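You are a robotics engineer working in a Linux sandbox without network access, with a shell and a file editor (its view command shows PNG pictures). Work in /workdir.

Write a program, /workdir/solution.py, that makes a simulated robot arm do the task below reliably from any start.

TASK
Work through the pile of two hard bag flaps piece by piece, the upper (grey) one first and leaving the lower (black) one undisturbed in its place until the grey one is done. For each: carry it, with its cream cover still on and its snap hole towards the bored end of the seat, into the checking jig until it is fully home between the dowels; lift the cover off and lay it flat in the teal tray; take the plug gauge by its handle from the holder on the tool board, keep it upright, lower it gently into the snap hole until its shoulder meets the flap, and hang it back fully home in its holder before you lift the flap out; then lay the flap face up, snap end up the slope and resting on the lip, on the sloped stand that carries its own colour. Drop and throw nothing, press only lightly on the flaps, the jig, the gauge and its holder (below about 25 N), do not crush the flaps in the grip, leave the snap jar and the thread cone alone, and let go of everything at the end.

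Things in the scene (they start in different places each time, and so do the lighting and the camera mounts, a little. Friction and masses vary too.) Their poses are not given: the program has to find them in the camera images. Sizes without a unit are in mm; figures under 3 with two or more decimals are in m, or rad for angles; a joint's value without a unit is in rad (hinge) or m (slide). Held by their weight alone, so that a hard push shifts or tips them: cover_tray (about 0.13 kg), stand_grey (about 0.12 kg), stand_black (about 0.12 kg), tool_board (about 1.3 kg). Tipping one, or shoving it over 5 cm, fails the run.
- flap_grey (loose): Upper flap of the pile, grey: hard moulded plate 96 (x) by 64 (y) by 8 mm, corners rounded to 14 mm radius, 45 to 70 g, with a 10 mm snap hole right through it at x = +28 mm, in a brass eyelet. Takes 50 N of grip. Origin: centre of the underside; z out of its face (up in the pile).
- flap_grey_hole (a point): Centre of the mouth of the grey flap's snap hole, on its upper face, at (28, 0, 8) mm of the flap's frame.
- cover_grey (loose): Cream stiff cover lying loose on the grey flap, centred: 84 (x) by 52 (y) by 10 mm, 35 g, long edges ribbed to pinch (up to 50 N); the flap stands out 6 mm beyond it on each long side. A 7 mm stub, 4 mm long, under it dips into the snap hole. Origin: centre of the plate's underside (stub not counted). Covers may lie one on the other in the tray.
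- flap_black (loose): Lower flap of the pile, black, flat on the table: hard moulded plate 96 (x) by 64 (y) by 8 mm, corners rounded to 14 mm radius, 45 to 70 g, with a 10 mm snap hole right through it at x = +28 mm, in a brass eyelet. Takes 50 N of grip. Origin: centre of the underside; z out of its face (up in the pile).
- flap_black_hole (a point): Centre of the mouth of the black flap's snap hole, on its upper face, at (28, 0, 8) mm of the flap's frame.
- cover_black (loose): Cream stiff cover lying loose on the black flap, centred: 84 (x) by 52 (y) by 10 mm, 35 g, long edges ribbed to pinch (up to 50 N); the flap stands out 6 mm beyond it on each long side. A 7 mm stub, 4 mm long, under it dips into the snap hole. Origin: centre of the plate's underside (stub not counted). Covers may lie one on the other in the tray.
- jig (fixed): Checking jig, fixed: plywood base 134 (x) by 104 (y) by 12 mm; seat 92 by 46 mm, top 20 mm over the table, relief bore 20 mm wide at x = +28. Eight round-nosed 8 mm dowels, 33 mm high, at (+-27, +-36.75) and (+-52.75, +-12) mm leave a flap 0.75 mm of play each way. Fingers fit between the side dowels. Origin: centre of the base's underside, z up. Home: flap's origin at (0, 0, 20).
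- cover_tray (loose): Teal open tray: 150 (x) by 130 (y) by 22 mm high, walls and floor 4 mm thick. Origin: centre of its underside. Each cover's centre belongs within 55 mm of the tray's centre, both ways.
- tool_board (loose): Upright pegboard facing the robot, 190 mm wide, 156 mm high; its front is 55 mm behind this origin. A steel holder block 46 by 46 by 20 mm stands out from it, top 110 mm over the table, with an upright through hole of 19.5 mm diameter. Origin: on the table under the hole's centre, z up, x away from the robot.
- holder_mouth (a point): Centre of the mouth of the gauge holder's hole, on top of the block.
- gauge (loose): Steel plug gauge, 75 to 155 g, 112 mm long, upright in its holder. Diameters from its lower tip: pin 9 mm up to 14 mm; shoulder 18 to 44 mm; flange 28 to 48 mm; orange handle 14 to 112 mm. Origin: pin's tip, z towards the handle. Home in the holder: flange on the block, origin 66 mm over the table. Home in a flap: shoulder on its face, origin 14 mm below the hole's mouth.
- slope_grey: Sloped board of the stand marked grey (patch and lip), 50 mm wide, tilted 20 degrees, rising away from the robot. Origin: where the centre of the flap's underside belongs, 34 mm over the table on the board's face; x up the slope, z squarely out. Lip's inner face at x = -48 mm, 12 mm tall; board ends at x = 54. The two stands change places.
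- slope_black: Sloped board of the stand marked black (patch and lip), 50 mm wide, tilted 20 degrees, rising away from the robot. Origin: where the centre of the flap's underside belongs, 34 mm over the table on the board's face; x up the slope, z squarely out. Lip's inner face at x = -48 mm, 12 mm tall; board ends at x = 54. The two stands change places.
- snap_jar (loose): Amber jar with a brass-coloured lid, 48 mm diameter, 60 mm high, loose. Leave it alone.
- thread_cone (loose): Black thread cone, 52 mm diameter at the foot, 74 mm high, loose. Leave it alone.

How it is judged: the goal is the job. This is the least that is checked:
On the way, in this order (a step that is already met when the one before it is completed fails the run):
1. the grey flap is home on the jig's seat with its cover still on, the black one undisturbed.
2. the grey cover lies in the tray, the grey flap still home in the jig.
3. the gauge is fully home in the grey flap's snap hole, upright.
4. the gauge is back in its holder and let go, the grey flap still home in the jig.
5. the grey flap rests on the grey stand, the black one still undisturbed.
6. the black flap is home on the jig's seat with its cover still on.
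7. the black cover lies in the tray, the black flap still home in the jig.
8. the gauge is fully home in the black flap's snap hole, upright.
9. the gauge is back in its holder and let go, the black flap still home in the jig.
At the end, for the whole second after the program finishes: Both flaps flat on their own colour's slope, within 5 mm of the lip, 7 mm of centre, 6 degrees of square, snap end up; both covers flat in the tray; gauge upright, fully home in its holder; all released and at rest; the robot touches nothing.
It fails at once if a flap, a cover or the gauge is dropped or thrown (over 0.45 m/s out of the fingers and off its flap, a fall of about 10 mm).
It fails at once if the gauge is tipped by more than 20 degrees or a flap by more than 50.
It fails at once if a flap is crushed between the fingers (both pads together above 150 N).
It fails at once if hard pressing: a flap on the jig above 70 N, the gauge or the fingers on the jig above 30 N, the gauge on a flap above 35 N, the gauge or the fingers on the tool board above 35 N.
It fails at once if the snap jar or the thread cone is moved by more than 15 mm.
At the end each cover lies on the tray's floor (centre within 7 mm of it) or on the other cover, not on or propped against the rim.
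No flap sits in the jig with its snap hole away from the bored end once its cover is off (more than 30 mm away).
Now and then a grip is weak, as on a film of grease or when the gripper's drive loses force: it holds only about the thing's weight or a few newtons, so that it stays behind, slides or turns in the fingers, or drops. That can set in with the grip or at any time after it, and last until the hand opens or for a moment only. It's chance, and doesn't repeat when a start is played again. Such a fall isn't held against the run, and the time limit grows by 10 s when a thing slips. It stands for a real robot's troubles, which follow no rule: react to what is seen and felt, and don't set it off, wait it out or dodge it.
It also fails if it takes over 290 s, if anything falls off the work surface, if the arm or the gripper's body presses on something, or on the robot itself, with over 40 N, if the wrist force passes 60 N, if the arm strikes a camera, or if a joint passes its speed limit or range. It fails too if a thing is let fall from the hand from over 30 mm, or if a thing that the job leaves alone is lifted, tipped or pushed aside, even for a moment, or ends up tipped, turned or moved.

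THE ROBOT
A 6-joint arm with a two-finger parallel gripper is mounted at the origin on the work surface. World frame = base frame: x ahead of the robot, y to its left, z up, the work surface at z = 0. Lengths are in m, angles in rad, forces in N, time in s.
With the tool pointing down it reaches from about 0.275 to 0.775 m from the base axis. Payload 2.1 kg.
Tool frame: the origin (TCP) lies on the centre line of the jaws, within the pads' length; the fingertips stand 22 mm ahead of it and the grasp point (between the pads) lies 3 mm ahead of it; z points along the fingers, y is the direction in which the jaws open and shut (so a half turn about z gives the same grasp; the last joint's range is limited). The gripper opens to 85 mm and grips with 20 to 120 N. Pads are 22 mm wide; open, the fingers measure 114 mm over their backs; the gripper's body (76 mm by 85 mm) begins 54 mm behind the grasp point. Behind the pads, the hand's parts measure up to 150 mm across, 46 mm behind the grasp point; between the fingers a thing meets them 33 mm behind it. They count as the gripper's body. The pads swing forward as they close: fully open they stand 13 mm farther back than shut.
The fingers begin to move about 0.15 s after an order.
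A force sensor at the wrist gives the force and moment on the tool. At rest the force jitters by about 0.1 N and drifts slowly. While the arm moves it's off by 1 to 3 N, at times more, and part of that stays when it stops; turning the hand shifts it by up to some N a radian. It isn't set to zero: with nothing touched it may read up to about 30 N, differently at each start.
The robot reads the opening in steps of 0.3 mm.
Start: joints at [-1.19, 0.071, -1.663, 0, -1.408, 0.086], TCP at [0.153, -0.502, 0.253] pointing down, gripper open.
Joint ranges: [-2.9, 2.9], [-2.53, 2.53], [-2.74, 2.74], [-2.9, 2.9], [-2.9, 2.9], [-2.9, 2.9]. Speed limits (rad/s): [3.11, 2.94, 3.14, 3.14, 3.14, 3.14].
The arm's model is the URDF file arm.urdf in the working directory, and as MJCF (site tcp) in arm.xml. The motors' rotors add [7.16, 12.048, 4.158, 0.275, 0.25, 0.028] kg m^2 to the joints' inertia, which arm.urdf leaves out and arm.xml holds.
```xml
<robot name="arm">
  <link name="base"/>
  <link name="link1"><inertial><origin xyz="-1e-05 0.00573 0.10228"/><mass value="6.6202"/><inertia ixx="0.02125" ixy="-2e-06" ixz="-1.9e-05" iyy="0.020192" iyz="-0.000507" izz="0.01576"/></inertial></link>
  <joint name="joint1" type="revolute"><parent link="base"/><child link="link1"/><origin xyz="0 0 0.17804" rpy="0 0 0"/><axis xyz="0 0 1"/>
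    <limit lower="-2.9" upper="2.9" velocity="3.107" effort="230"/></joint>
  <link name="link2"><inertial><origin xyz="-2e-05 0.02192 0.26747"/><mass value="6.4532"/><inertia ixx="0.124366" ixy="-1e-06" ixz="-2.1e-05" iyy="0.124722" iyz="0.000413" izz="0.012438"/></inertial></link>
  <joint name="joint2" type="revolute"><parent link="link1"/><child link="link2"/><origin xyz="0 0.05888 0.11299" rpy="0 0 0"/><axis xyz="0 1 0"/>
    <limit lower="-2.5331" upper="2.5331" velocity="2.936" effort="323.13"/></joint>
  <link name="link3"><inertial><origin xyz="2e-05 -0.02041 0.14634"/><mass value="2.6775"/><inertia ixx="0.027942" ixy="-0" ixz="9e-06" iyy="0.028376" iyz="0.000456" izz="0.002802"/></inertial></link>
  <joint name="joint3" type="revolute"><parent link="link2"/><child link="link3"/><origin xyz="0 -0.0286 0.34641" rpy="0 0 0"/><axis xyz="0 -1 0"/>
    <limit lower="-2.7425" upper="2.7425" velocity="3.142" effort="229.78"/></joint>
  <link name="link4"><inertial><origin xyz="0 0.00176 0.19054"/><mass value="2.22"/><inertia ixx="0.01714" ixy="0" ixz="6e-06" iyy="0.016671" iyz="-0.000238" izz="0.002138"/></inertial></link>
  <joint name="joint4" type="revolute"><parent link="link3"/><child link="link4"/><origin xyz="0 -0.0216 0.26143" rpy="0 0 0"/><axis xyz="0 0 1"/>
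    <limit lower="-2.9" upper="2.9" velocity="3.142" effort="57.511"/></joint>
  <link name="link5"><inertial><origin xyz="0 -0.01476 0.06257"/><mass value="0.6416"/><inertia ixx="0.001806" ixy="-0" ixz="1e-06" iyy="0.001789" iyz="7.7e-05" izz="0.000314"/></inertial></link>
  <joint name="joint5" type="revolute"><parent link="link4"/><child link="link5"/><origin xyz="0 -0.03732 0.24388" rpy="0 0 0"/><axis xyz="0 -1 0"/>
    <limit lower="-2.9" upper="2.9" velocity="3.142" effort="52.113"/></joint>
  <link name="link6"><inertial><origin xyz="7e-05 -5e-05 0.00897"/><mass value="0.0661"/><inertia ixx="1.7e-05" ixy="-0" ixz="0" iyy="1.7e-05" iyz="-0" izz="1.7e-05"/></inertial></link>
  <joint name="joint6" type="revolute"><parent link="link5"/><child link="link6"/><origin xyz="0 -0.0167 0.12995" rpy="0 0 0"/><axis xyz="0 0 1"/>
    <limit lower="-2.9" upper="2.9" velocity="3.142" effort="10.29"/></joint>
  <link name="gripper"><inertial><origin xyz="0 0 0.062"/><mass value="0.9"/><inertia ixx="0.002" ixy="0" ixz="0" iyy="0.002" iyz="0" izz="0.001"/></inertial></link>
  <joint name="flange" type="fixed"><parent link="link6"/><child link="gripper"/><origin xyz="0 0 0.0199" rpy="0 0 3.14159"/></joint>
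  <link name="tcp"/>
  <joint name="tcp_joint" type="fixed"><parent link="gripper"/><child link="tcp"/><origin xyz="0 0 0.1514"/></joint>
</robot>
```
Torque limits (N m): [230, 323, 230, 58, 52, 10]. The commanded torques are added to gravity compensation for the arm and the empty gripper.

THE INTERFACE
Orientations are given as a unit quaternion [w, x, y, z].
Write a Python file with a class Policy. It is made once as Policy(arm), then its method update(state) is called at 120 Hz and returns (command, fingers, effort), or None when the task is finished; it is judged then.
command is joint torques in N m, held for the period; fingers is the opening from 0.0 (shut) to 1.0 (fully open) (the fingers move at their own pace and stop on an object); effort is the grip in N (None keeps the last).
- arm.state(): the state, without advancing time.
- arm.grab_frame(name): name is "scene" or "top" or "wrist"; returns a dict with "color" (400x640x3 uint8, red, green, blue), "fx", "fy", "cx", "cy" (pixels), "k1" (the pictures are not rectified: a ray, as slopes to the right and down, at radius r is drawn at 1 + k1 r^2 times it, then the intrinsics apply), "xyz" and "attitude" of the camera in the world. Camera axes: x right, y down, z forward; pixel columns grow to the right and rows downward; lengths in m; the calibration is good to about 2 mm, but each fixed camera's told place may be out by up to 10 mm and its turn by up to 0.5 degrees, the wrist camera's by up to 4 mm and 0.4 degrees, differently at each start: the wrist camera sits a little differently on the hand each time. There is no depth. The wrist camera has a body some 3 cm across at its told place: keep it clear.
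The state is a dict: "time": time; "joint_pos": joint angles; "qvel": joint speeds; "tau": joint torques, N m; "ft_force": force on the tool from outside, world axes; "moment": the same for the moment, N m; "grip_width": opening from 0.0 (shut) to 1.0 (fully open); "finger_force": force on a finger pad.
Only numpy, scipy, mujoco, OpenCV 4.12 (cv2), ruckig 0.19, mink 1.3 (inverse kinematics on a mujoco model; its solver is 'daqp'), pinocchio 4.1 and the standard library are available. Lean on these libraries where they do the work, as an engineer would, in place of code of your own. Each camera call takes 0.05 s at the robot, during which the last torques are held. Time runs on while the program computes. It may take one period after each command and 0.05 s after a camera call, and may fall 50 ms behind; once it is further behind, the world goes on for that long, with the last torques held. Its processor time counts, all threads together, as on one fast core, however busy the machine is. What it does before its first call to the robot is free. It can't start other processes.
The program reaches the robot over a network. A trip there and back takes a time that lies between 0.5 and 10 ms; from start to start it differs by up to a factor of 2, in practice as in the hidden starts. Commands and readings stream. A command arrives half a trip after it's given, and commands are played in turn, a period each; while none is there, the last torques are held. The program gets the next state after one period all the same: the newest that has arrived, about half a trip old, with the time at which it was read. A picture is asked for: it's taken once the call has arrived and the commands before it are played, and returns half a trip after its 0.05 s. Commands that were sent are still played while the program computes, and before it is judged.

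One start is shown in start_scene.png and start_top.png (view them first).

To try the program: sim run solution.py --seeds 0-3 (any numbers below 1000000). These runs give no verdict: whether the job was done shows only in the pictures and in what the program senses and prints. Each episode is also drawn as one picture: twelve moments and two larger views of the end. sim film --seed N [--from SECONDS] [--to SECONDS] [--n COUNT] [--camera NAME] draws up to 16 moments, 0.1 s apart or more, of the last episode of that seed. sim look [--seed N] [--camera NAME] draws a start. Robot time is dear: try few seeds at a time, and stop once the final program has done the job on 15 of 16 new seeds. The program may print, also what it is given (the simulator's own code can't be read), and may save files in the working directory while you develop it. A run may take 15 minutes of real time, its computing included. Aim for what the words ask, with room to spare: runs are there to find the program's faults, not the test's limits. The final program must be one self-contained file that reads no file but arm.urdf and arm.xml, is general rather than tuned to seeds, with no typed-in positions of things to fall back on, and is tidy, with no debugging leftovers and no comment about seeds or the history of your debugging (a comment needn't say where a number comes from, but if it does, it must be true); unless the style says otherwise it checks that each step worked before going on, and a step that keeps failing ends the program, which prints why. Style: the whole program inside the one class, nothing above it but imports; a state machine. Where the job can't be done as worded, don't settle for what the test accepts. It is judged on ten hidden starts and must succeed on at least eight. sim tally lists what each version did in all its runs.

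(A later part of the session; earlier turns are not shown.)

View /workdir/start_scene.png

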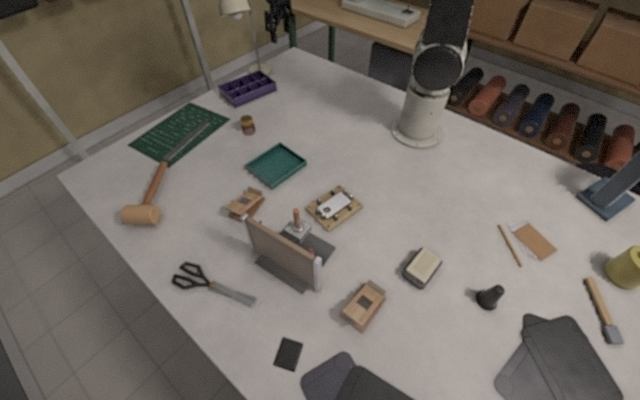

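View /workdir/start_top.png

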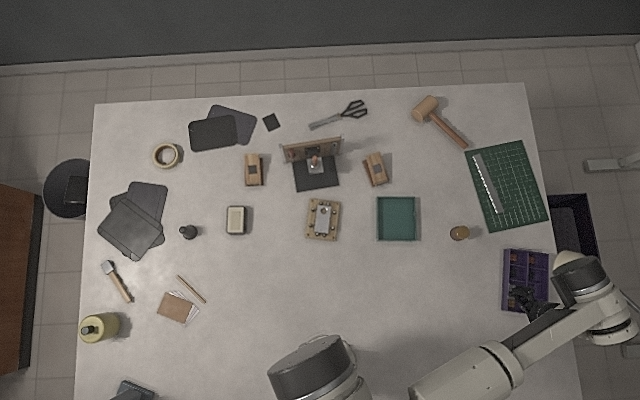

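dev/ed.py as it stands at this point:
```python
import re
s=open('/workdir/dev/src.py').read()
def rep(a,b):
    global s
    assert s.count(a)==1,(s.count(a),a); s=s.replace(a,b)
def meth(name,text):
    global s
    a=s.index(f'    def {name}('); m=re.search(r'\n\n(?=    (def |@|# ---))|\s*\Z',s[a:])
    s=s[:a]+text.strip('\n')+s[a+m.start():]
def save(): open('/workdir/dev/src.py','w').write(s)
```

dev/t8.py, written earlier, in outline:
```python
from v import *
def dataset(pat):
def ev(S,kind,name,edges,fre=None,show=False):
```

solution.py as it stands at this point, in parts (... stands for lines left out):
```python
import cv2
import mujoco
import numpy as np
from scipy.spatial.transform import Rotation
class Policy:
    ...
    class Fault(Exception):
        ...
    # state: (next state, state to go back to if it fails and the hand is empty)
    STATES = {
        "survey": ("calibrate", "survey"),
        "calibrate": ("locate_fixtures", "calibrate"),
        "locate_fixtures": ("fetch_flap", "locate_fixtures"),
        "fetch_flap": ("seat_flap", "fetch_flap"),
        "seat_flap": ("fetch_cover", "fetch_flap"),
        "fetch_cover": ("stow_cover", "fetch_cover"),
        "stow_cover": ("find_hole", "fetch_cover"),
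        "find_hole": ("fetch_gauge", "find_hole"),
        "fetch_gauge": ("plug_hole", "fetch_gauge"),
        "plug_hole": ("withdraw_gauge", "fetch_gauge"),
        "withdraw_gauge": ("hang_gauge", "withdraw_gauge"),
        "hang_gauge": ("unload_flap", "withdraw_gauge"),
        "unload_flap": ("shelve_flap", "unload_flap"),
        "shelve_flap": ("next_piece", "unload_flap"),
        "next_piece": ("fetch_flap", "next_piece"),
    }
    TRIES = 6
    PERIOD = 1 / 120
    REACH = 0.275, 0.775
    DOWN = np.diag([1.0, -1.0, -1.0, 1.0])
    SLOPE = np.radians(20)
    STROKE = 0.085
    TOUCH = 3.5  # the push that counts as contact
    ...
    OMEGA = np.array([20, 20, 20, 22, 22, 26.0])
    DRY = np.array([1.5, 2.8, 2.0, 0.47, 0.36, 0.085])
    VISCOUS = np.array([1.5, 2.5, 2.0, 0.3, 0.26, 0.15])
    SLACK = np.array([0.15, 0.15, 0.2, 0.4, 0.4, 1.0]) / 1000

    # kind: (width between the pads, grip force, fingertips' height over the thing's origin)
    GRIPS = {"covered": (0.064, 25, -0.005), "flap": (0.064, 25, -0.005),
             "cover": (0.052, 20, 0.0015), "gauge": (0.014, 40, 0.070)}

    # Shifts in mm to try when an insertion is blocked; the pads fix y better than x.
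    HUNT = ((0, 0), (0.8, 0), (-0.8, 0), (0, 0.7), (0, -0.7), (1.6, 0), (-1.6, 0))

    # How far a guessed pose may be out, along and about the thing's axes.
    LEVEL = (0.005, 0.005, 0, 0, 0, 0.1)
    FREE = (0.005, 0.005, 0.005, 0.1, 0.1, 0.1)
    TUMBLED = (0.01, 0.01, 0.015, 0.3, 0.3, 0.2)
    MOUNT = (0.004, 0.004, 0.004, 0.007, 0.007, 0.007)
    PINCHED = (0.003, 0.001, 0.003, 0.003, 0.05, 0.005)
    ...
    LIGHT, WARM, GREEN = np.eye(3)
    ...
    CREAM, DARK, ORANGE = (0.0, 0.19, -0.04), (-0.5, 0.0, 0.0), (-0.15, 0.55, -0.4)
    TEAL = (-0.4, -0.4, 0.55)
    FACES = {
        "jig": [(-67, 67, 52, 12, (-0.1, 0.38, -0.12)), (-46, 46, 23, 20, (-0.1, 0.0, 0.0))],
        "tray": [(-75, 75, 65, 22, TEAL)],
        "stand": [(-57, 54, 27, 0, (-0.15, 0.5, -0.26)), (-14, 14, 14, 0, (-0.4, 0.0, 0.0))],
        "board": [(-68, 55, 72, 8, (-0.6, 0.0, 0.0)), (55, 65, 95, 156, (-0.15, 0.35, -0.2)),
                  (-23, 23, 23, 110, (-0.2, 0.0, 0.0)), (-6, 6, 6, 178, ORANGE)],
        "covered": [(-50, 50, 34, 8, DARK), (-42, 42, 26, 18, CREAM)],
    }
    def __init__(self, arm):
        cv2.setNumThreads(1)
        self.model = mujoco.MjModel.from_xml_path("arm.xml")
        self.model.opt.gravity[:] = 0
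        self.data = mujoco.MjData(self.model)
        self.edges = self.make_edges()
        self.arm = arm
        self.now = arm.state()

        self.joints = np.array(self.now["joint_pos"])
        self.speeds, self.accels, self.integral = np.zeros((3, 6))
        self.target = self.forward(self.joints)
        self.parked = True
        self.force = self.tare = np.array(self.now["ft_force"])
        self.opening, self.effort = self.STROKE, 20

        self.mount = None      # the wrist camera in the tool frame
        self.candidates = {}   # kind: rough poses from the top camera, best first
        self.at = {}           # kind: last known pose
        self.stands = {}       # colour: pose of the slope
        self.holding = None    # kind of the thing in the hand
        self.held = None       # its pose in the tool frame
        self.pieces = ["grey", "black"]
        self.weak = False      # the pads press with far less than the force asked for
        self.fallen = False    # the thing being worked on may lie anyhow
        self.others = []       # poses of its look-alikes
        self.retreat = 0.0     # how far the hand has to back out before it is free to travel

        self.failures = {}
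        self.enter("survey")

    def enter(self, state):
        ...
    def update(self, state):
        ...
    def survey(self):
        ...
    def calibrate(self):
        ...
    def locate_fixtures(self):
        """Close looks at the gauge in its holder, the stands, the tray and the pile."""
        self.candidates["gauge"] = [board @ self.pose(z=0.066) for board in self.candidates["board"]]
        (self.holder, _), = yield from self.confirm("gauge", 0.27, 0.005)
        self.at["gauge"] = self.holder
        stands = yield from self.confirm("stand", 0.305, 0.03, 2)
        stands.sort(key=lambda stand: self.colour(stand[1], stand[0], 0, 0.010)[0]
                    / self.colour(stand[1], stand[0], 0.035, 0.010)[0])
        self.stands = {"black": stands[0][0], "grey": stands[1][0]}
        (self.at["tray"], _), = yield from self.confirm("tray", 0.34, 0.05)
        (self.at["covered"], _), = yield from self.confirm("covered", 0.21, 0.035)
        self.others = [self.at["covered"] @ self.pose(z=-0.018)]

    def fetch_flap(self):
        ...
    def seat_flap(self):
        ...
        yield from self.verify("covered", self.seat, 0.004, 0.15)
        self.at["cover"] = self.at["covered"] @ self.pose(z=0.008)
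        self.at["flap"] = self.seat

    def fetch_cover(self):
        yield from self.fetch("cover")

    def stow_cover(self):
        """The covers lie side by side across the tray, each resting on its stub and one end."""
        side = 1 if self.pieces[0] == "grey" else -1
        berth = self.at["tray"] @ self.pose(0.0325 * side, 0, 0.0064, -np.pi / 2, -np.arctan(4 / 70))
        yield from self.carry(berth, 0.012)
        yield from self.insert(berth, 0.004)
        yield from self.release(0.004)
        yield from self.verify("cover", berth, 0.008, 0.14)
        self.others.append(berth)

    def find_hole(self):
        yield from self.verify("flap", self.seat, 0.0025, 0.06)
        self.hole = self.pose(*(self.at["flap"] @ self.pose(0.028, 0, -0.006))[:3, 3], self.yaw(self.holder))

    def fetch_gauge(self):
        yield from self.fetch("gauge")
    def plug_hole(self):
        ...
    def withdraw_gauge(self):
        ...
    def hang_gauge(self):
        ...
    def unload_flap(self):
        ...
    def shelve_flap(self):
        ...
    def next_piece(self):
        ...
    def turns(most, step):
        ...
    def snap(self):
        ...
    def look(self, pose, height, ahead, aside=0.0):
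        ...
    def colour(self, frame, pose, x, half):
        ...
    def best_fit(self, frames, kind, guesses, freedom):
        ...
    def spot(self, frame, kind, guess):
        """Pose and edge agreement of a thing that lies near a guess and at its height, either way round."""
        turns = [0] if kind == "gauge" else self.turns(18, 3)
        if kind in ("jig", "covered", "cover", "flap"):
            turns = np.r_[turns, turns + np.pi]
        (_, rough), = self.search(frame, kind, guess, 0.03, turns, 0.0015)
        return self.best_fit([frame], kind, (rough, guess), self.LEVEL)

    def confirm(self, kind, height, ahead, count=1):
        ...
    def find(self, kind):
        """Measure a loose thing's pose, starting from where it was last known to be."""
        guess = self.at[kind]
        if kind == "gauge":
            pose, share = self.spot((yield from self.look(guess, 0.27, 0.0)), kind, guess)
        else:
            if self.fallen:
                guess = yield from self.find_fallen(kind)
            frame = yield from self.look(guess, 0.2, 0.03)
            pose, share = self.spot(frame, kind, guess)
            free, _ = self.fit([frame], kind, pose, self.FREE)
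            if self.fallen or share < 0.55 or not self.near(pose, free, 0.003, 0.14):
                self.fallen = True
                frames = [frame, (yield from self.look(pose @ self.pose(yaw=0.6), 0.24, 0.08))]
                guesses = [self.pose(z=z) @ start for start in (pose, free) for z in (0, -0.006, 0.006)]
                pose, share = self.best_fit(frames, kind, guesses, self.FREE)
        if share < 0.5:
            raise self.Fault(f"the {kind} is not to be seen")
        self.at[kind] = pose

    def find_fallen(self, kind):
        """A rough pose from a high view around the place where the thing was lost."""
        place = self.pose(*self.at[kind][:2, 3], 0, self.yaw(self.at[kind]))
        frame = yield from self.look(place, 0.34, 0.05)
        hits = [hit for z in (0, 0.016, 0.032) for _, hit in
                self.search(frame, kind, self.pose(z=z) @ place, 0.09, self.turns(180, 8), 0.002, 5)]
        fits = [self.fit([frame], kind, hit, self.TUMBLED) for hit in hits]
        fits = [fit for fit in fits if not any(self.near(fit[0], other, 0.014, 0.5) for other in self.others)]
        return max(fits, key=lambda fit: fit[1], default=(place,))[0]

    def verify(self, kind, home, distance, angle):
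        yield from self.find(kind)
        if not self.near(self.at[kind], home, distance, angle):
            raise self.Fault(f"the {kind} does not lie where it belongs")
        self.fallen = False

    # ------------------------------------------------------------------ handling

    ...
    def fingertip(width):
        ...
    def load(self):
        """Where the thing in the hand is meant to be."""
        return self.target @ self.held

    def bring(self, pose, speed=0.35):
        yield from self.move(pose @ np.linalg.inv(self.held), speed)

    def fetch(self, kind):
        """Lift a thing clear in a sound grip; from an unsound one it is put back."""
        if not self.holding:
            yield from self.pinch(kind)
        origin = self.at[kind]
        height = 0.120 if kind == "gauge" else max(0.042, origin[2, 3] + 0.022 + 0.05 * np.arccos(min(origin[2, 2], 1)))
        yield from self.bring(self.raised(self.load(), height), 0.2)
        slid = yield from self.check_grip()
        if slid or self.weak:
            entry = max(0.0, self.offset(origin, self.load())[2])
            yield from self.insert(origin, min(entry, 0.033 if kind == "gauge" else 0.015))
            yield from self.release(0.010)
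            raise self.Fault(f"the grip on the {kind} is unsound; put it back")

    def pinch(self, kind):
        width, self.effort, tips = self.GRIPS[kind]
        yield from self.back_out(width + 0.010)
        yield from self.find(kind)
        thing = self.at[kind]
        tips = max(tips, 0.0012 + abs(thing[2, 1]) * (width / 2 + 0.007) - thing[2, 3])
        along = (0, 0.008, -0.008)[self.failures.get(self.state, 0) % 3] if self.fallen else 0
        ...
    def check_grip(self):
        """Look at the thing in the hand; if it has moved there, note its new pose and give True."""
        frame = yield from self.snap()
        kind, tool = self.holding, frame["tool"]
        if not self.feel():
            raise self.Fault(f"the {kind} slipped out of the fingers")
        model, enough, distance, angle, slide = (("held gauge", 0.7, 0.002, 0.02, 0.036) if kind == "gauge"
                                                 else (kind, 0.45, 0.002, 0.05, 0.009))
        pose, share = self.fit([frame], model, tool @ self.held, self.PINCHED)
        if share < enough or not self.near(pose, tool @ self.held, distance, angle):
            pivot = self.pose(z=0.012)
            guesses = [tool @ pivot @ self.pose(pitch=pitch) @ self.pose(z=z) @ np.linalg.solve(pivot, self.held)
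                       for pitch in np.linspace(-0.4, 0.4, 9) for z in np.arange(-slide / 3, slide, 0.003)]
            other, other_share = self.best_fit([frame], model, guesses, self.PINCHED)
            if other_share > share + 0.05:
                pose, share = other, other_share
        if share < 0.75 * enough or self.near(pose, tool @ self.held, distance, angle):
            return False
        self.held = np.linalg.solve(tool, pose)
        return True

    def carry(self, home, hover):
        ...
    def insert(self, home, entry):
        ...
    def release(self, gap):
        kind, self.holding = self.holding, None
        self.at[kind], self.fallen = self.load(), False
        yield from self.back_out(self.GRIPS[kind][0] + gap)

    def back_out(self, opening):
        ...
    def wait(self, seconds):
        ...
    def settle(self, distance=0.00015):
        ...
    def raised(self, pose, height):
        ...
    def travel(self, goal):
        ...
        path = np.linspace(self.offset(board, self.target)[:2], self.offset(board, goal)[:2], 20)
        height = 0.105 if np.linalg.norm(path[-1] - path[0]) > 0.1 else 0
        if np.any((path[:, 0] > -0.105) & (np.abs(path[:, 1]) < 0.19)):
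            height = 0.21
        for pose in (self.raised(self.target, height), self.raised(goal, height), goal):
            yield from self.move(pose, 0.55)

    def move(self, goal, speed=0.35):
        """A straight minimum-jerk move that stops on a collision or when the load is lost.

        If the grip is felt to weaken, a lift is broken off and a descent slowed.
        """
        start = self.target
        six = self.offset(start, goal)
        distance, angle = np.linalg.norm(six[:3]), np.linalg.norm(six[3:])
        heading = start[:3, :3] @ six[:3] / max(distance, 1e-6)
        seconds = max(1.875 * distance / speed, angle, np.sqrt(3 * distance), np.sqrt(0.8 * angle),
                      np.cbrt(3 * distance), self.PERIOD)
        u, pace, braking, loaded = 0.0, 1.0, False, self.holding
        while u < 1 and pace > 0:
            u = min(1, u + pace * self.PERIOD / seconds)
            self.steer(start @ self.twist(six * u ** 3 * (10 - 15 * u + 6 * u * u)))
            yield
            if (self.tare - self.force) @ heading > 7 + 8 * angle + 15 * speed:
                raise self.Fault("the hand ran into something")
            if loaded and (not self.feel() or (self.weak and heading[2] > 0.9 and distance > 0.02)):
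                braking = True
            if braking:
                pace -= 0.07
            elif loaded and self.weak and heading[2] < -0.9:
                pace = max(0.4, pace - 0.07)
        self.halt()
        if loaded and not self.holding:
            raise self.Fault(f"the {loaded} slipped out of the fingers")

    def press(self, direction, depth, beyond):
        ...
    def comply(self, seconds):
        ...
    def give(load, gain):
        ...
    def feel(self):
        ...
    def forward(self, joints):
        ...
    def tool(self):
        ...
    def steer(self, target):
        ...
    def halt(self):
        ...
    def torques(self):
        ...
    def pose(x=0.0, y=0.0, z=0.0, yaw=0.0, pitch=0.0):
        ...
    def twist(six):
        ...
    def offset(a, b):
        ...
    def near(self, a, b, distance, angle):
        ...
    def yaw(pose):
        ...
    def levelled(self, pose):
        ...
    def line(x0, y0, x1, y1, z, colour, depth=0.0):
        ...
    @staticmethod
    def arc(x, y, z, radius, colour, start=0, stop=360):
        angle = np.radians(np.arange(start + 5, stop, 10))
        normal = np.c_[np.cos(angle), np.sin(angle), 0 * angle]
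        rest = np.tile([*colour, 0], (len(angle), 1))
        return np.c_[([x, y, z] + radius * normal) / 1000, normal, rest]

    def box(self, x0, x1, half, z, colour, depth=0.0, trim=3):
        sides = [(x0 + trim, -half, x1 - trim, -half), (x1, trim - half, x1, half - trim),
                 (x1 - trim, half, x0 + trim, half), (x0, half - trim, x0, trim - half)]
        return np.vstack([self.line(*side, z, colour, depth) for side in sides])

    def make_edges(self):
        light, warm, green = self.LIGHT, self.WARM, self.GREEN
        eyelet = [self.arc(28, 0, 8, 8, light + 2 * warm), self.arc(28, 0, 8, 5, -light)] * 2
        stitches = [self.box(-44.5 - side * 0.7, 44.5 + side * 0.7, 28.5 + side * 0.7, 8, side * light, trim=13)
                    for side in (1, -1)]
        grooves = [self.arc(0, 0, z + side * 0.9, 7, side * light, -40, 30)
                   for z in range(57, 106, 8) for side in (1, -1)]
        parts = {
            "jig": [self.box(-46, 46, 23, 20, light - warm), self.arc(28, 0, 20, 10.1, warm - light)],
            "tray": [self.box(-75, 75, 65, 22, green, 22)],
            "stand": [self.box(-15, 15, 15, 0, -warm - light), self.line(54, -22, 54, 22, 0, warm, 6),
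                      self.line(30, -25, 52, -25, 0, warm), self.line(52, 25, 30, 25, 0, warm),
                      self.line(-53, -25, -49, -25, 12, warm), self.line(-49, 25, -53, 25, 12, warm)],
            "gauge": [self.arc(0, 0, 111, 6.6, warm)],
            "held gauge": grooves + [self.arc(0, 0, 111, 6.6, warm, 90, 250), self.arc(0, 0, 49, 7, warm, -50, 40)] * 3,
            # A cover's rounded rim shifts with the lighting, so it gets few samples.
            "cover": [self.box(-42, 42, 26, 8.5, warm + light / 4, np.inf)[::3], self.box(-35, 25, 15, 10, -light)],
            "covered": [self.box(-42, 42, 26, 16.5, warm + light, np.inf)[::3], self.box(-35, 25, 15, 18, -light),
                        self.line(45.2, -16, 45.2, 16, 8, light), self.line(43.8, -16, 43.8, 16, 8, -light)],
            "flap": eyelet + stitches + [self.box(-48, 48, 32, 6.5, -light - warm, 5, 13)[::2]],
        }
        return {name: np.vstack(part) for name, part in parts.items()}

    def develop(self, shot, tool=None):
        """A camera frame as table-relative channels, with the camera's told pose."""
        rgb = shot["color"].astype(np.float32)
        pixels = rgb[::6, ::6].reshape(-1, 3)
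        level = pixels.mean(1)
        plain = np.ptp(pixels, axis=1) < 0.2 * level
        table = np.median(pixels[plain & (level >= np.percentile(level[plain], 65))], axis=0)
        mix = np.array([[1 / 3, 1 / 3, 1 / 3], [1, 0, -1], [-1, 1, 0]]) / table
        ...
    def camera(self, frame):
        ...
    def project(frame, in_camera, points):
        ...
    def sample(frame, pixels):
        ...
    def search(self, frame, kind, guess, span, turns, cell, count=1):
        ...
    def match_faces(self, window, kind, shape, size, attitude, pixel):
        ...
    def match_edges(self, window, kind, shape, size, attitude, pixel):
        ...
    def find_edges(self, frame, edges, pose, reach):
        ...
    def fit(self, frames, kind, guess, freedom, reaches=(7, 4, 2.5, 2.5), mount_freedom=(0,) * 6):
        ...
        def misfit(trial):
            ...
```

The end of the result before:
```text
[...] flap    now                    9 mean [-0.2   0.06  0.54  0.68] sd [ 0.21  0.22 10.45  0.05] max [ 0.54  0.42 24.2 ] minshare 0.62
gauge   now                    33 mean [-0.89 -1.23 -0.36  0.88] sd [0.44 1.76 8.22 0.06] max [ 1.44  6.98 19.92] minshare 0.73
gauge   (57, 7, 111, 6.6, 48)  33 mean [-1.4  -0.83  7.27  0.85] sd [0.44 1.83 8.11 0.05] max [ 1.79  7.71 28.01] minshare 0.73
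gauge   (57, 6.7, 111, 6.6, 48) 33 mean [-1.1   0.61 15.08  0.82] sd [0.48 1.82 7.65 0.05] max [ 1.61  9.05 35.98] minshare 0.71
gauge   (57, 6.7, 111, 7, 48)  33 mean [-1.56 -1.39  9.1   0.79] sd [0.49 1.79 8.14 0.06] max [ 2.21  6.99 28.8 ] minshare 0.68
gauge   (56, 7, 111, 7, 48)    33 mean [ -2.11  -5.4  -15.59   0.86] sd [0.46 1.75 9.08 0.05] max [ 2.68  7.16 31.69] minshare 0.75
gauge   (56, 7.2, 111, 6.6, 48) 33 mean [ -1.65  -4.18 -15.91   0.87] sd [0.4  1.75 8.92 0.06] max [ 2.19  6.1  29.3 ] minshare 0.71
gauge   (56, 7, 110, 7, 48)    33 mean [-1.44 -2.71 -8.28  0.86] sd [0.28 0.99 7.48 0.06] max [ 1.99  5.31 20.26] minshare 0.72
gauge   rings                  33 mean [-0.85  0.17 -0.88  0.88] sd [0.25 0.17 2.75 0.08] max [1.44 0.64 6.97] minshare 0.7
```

```bash
cd /workdir/dev; python3 - <<'E'
import ed
from ed import *
meth('make_edges','''
    def make_edges(self):
        """The edges that the wrist camera can rely on, for things lying free and in the hand."""
        light, warm, green = self.LIGHT, self.WARM, self.GREEN
        eyelet = [self.arc(28, 0, 8, 8, light + 2 * warm), self.arc(28, 0, 8, 5, -light)] * 2
        stitches = [self.box(-44.5 - side * 0.7, 44.5 + side * 0.7, 28.5 + side * 0.7, 8, side * light, trim=13)
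                    for side in (1, -1)]
        end_stitch = [self.line(45.2, -16, 45.2, 16, 8, light), self.line(43.8, -16, 43.8, 16, 8, -light)]
        grooves = [self.arc(0, 0, z + side * 0.9, 6.4, side * light, -40, 30)
                   for z in range(56, 105, 8) for side in (1, -1)]
        flap = eyelet + stitches + [self.box(-48, 48, 32, 6.5, -light - warm, 5, 13)[::2]]
        cover = [self.box(-42, 42, 26, 8.5, warm + light / 4, np.inf), self.box(-35, 25, 15, 10, -light)[::2]]
        parts = {
            "jig": [self.box(-46, 46, 23, 20, light - warm), self.arc(28, 0, 20, 10.1, warm - light)],
            "tray": [self.box(-75, 75, 65, 22, green, 22)],
            "stand": [self.box(-15, 15, 15, 0, -warm - light), self.line(54, -22, 54, 22, 0, warm, 6),
                      self.sides(30, 52, 25, 0, warm), self.sides(-53, -49, 25, 12, warm)],
            "gauge": [self.arc(0, 0, 111, 6.6, warm)],
            "held gauge": grooves + [self.arc(0, 0, 110, 7, warm, 90, 250), self.arc(0, 0, 48.5, 6.6, warm, -50, 40)],
            "covered flap": [self.box(-42, 42, 26, 16.5, warm + light, np.inf),
                             self.box(-35, 25, 15, 18, -light)[::2]] + end_stitch,
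            "held covered flap": [self.sides(-25, 39, 26, 16.5, warm + light)] + end_stitch,
            "cover": cover, "held cover": cover, "flap": flap, "held flap": flap,
        }
        return {name: np.vstack(part) for name, part in parts.items()}
''')
rep("    def box(self","""    def sides(self, x0, x1, half, z, colour):
        return np.vstack([self.line(x0, -half, x1, -half, z, colour), self.line(x1, half, x0, half, z, colour)])

    def box(self""")
ed.s=ed.s.replace('"covered"','"covered flap"')
rep('''        if kind in ("jig", "covered flap", "cover", "flap"):
''','''        if kind == "jig":
''')
rep(" and at its height, either way round."," and at its height.")
rep('''        self.at[kind] = pose

''','''        if kind == "covered flap" and self.reversed(frame, pose):
            pose = pose @ self.pose(yaw=np.pi)
        self.at[kind] = pose

    def reversed(self, frame, pose):
        """Whether a covered flap's snap end is at -x: the cover's darker panel is set away from that end."""
        def step(x):
            outer, inner = (self.brightness(frame, pose @ self.pose(x + gap * np.sign(x), 0, 0.018), 0.0005, 0.012)
                            for gap in (0.002, -0.002))
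            return outer - inner
        return min(step(0.035), step(-0.025)) > max(step(0.025), step(-0.035)) + 0.01

''')
meth('colour','''
    def brightness(self, frame, pose, half_x, half_y):
        """Mean brightness of a small rectangle around a pose."""
        steps = np.linspace(-1, 1, 15)
        grid = np.dstack(np.broadcast_arrays(half_x * steps, half_y * steps[:, None], 0))
        in_camera = np.linalg.solve(self.camera(frame), pose)
        return self.sample(frame, self.project(frame, in_camera, grid))[..., 0].mean()
''')
a=ed.s.index("        stands.sort("); b=ed.s.index('        (self.at["tray"]')
rep(ed.s[a:b],'''        shades = [self.brightness(frame, slope, 0.01, 0.01)
                  / self.brightness(frame, slope @ self.pose(x=0.025), 0.007, 0.01) for slope, frame in stands]
        self.stands = {"black": stands[np.argmin(shades)][0], "grey": stands[np.argmax(shades)][0]}
        self.note(f"shades {np.array(shades)}")  # DEV
''')
meth('stow_cover','''
    def stow_cover(self):
        """The first cover rests on its stub and one end; the second lies across it, its stub overhanging."""
        berth = self.berth
        yield from self.carry(berth, 0.008)
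        yield from self.insert(berth, 0.008)
        yield from self.release(0.010)
        yield from self.verify("cover", berth, 0.008, 0.14)
        self.others.append(berth)
        self.berth = self.at["cover"] @ self.pose(0, -0.007, 0.010, -np.pi / 2)
''')
rep('''0.34, 0.05)
        (self.at''','''0.34, 0.05)
        self.berth = tray @ self.pose(0, 0.004, 0.0064, 0, -np.arctan(4 / 70))
        (self.at''')
rep('(self.at["tray"], _),','(tray, _),')
rep('''    def verify(self, kind, home, distance, angle):
''','''    def verify(self, kind, home, distance, angle):
        self.at[kind] = home
''')
rep('''        self.at[kind], self.fallen = self.load(), False
''','')
rep('''        self.at[kind] = home
''','''        self.at[kind], self.fallen = home, False
''')
meth('fetch','''
    def fetch(self, kind):
        """Lift a thing clear in a sound grip; from an unsound one it is put back."""
        if not self.holding:
            yield from self.pinch(kind)
        origin = self.at[kind]
        overhang = 0.05 * np.hypot(*origin[2, :2])
        height = 0.120 if kind == "gauge" else max(0.042, origin[2, 3] + 0.022) + overhang
        yield from self.move(self.raised(self.load(), height) @ np.linalg.inv(self.held), 0.2, lifting=True)
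        slid = yield from self.check_grip()
        if slid or self.weak or self.load()[2, 3] < height - 0.001:
            entry = np.clip(self.offset(origin, self.load())[2], 0, 0.033 if kind == "gauge" else 0.015)
            yield from self.insert(origin, entry)
            yield from self.release(0.010)
            raise self.Fault(f"the grip on the {kind} was unsound, so it was put back")
''')
rep("def move(self, goal, speed=0.35):","def move(self, goal, speed=0.35, lifting=False):")
rep("(self.weak and heading[2] > 0.9 and distance > 0.02)","(self.weak and lifting)")
a=ed.s.index("        model, enough, distance"); b=ed.s.index("        pose, share = self.fit([frame], model")
rep(ed.s[a:b],'''        model, (enough, distance, angle, slide) = "held " + kind, self.IN_HAND[kind]
''')
a=ed.s.index("    GRIPS = {"); b=ed.s.index("    # Shifts in mm")
rep(ed.s[a:b],'''    GRIPS = {"covered flap": (0.064, 25, -0.005), "flap": (0.064, 25, -0.005),
             "cover": (0.052, 20, 0.0015), "gauge": (0.014, 40, 0.070)}
    # kind: (share of its edges that show in the hand, least shift and turn that count, longest slide)
    IN_HAND = {"covered flap": (0.65, 0.0025, 0.06, 0.012), "flap": (0.55, 0.0015, 0.05, 0.012),
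               "cover": (0.45, 0.0025, 0.06, 0.009), "gauge": (0.8, 0.0013, 0.015, 0.036)}

''')
save()
E
cat > t9.py <<'E'
from t8 import *
S=dataset('b1/*.pkl'); L,W=P.LIGHT,P.WARM
ev(S,'gauge','now',[P.edges['held gauge']],show=True)
gr=lambda z0,r,w=.9:[P.arc(0,0,z+s*w,r,s*L,-40,30) for z in np.arange(z0,106,8) for s in (1,-1)]
for z0,r,zt,rt,zb in ((56,6.4,111,7,48),(56,6.4,109,7,48),(56,6.4,110,7.4,48),(56,6.6,110,7,48)):
    ev(S,'gauge',str((z0,r,zt,rt,zb)),gr(z0,r)+[P.arc(0,0,zt,rt,W,90,250),P.arc(0,0,zb,6.6,W,-50,40)])
ev(S,'gauge','rings',gr(56,6.4))
o=[]
for n,i,k,f,P.mount,g in S:
    if k=='gauge': o.append([P.fit([f],'held gauge',g@P.pose(z=z),P.PINCHED)[1] for z in (0,.008,.016,-.008)])
print(np.array(o).T)
for n in sorted(glob.glob('b1/*.pkl')):
    D=pickle.load(open(n,'rb')); P.mount=D['mount']; seen=set()
    for ids,kind,g,p,sc in D['fits']:
        f=D['frames'][ids[0]]
        if kind in('covered','cover') and not f['holding'] and ids[0] not in seen:
            seen.add(ids[0]); f=P.develop(f,f['tool']); k=kind.replace('covered','covered flap'); q,s=P.spot(f,k,p); fr,_=P.fit([f],k,q,P.FREE)
            print(kind,ids,round(s,2),sh(q)[:4],(P.offset(q,fr)*1e3)[2:5],kind=='covered' and (P.reversed(f,q),P.reversed(f,q@P.pose(yaw=np.pi))))
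E
python3 t9.py
```

```text
0.24774 25 [-0.17 -0.03  3.61  0.78]
0.24774 26 [-0.18 -1.26 -5.47  0.76]
0.24774 27 [-0.12 -1.26 -6.13  0.89]
0.24774 28 [-0.46 -2.55 -9.99  0.85]
0.24774 29 [-0.18 -0.94 -3.64  0.8 ]
0.24774 30 [-0.31 -0.69  0.65  0.79]
0.24774 31 [-0.46 -0.4   3.54  0.78]
0.25789 25 [-0.25  0.98  6.71  0.8 ]
0.25789 26 [-0.35  0.08  2.66  0.82]
0.25789 27 [-0.51  0.21  5.74  0.84]
0.25789 28 [-0.62 -0.18  4.68  0.8 ]
0.25789 29 [-0.36  0.15  3.    0.81]
0.25789 30 [-0.31  0.49  4.62  0.81]
0.25789 31 [-0.33  0.97  7.38  0.8 ]
0.26080 28 [-0.01 -0.34 -4.38  0.93]
0.26080 29 [-0.31 -0.72 -3.87  0.84]
0.26080 31 [ 0.04 -0.51 -8.07  0.92]
0.26080 32 [  0.12  -0.71 -10.5    0.93]
0.26080 33 [ -0.2   -1.14 -10.39   0.93]
0.26080 34 [-0.1  -0.31 -7.46  0.83]
0.26080 35 [-0.14 -0.06 -4.13  0.95]
0.26080 36 [ 0.04 -0.33 -7.46  0.9 ]
0.26080 37 [-0.46 -0.81 -5.92  0.89]
0.27336 31 [ 0.09  0.3  -1.29  0.89]
0.27336 32 [-0.34 -1.32 -7.66  0.89]
0.27336 33 [-0.35 -1.21 -7.37  0.89]
0.27336 34 [-0.15 -0.5  -5.28  0.89]
0.27336 35 [-0.41 -1.31 -6.73  0.92]
0.27336 36 [-0.1   0.2   0.02  0.92]
0.27336 37 [-0.42  0.54  4.79  0.89]
1/run_a 24 [0.29 1.84 7.95 0.94]
1/run_a 25 [-0.03  0.68  4.48  0.95]
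1/run_a 26 [0.21 1.71 7.98 0.97]
gauge   now                    33 mean [-0.21 -0.26 -1.45  0.87] sd [0.21 0.91 5.95 0.06] max [ 0.62  2.55 10.5 ] minshare 0.76
gauge   (56, 6.4, 111, 7, 48)  33 mean [-0.96 -2.64 -6.48  0.85] sd [0.29 1.02 6.94 0.07] max [ 1.51  3.97 18.27] minshare 0.72
gauge   (56, 6.4, 109, 7, 48)  33 mean [0.18 2.31 8.57 0.84] sd [0.2  1.01 5.87 0.06] max [ 0.52  3.95 17.77] minshare 0.73
gauge   (56, 6.4, 110, 7.4, 48) 33 mean [-0.67 -1.53 -3.58  0.84] sd [0.25 0.85 5.96 0.07] max [ 1.28  2.8  13.09] minshare 0.7
gauge   (56, 6.6, 110, 7, 48)  33 mean [-0.56 -0.93 -3.54  0.87] sd [0.22 0.8  5.84 0.06] max [ 0.97  2.   12.92] minshare 0.75
gauge   rings                  33 mean [-0.04  0.04 -1.53  0.89] sd [0.23 0.2  2.76 0.08] max [0.59 0.62 5.53] minshare 0.7
[[0.78 0.76 0.89 0.85 0.8  0.79 0.78 0.8  0.82 0.84 0.8  0.81 0.81 0.8  0.93 0.84 0.92 0.93 0.93 0.83 0.95 0.9  0.89 0.89 0.89 0.89 0.89 0.92 0.92 0.89 0.94 0.95 0.97]
 [0.54 0.54 0.63 0.73 0.59 0.51 0.53 0.54 0.59 0.58 0.59 0.57 0.58 0.55 0.7  0.61 0.7  0.68 0.71 0.69 0.67 0.66 0.64 0.62 0.65 0.71 0.66 0.68 0.68 0.68 0.69 0.69 0.7 ]
 [0.48 0.47 0.53 0.59 0.53 0.44 0.46 0.49 0.54 0.52 0.51 0.51 0.54 0.47 0.59 0.54 0.59 0.59 0.62 0.58 0.6  0.57 0.55 0.5  0.56 0.61 0.59 0.6  0.59 0.58 0.59 0.59 0.58]
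 [0.57 0.54 0.64 0.64 0.58 0.56 0.6  0.62 0.67 0.62 0.62 0.63 0.63 0.59 0.67 0.65 0.72 0.72 0.75 0.72 0.73 0.72 0.74 0.69 0.63 0.63 0.67 0.65 0.7  0.68 0.72 0.65 0.69]]
covered [11] 0.86 [487.14 250.71  18.   -16.53] [ 0.01 20.99 -8.94] (np.False_, np.True_)
covered [12] 0.84 [487.28 250.84  18.   -16.68] [-0.41 14.89  0.24] (np.False_, np.True_)
covered [14] 0.74 [488.34 250.63  18.04 -16.53] [  0.6   26.69 -29.33] (np.False_, np.True_)
covered [17] 0.76 [479.52  29.39  20.02  12.99] [  1.42  65.03 -41.98] (np.False_, np.True_)
cover [18] 0.83 [479.06  29.32  28.02  12.97] [-1.24 22.95 -0.28] False
cover [22] 0.77 [ 520.11 -263.2     6.44  -82.99] [ 0.66 12.49 -6.05] False
covered [37] 0.79 [487.53 250.78   0.   -16.68] [ 0.37 24.67 -5.51] (np.False_, np.True_)
covered [40] 0.82 [479.61  29.45  20.97  13.36] [  0.54  23.06 -24.67] (np.False_, np.True_)
cover [41] 0.82 [479.46  29.44  28.97  13.39] [-2.29 19.71  0.14] False
covered [11] 0.96 [480.45 268.53  18.    -8.39] [ 0.   18.72 -4.61] (np.False_, np.True_)
covered [12] 0.91 [480.38 268.58  18.    -8.35] [ 0.3  18.88 -7.96] (np.False_, np.True_)
covered [16] 0.89 [489.03  24.3   22.37  -2.74] [  0.03  16.41 -20.61] (np.False_, np.True_)
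cover [17] 0.87 [488.97  24.33  30.37  -2.8 ] [-1.9  31.75 -9.7 ] False
cover [22] 0.72 [ 499.18 -236.51    7.28  -87.79] [-1.09  7.82 -7.43] False
covered [37] 0.93 [480.43 268.59   0.    -8.34] [  0.65  17.07 -12.23] (np.False_, np.True_)
covered [40] 0.88 [488.62  24.07  20.02  -3.15] [  0.46  24.16 -14.14] (np.False_, np.True_)
cover [41] 0.89 [488.65  24.09  28.02  -3.15] [-0.99 22.6  -0.61] False
cover [44] 0.91 [488.    24.3   28.63  -2.87] [-1.42 25.45 -1.7 ] False
covered [11] 0.73 [453.23 238.13  18.   -16.27] [-0.68 29.1   1.57] (np.False_, np.True_)
covered [12] 0.87 [453.24 238.09  18.   -16.16] [ 0.14 24.52 -6.93] (np.False_, np.True_)
covered [15] 0.76 [454.91 237.65  19.74 -15.79] [  0.05  32.39 -42.29] (np.False_, np.True_)
covered [19] 0.8 [473.52  -4.49  21.75  13.28] [  0.34  91.55 -45.75] (np.False_, np.True_)
cover [20] 0.84 [473.14  -4.53  29.75  13.24] [-2.19 44.16 -1.12] False
cover [25] 0.78 [ 508.33 -257.74    8.19  -95.23] [-0.63  4.09 -0.73] False
covered [43] 0.85 [453.58 237.92   0.   -16.08] [-0.14 22.61  3.07] (np.False_, np.True_)
covered [46] 0.82 [473.54  -4.52  20.03  13.29] [-0.71 20.31 -0.16] (np.False_, np.True_)
cover [47] 0.84 [473.57  -4.49  28.03  13.28] [-1.12 26.54  3.96] False
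covered [11] 0.87 [444.41 234.39  18.     3.42] [-0.1  44.48 -1.64] (np.False_, np.True_)
covered [12] 0.82 [444.41 234.47  18.     3.43] [  0.11  18.82 -11.98] (np.False_, np.True_)
covered [15] 0.8 [445.45 234.58  19.82   3.8 ] [  0.07  36.12 -36.63] (np.False_, np.True_)
covered [18] 0.66 [445.16 234.9   16.9    3.79] [  2.93  31.85 -36.83] (np.False_, np.True_)
covered [22] 0.65 [468.3   14.79  18.93  -6.  ] [  3.39  34.34 -32.71] (np.False_, np.True_)
cover [23] 0.78 [468.36  14.8   26.93  -6.02] [ 1.13 22.38 -3.68] False
cover [28] 0.77 [ 505.88 -245.95    7.73 -106.79] [-0.12 -9.   -4.85] False
covered [46] 0.78 [444.69 234.45   0.     3.39] [-0.92 33.4   4.85] (np.False_, np.True_)
covered [48] 0.78 [445.02 234.45   0.15   3.65] [-1.43 14.15  2.07] (np.False_, np.True_)
covered [51] 0.78 [469.22  14.6   20.17  -6.13] [-0.85 16.37  3.36] (np.False_, np.True_)
cover [52] 0.78 [469.23  14.67  28.17  -6.29] [-0.71  6.5  -4.93] False
covered [12] 0.99 [465.81 277.1   18.    18.03] [ 0.39 16.27  6.51] (np.False_, np.True_)
covered [13] 0.99 [465.85 277.05  18.    18.02] [ 0.37 -6.94 15.39] (np.False_, np.True_)
covered [16] 0.93 [479.44 -11.81  20.05 -10.4 ] [  0.24  13.64 -17.79] (np.False_, np.False_)
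cover [17] 0.95 [479.54 -11.83  28.05 -10.48] [-0.24 14.55 -2.72] False
cover [20] 0.75 [ 494.64 -261.69    6.43  -81.54] [-0.65  7.3  -1.45] False
covered [35] 0.96 [465.85 277.04   0.    18.08] [ 1.01  1.24 -1.36] (np.False_, np.True_)
covered [38] 0.84 [479.39 -11.76  20.09 -10.5 ] [  0.31  15.41 -30.08] (np.False_, np.False_)
cover [39] 0.94 [479.48 -11.78  28.09 -10.61] [ -0.36  16.78 -11.36] False
```

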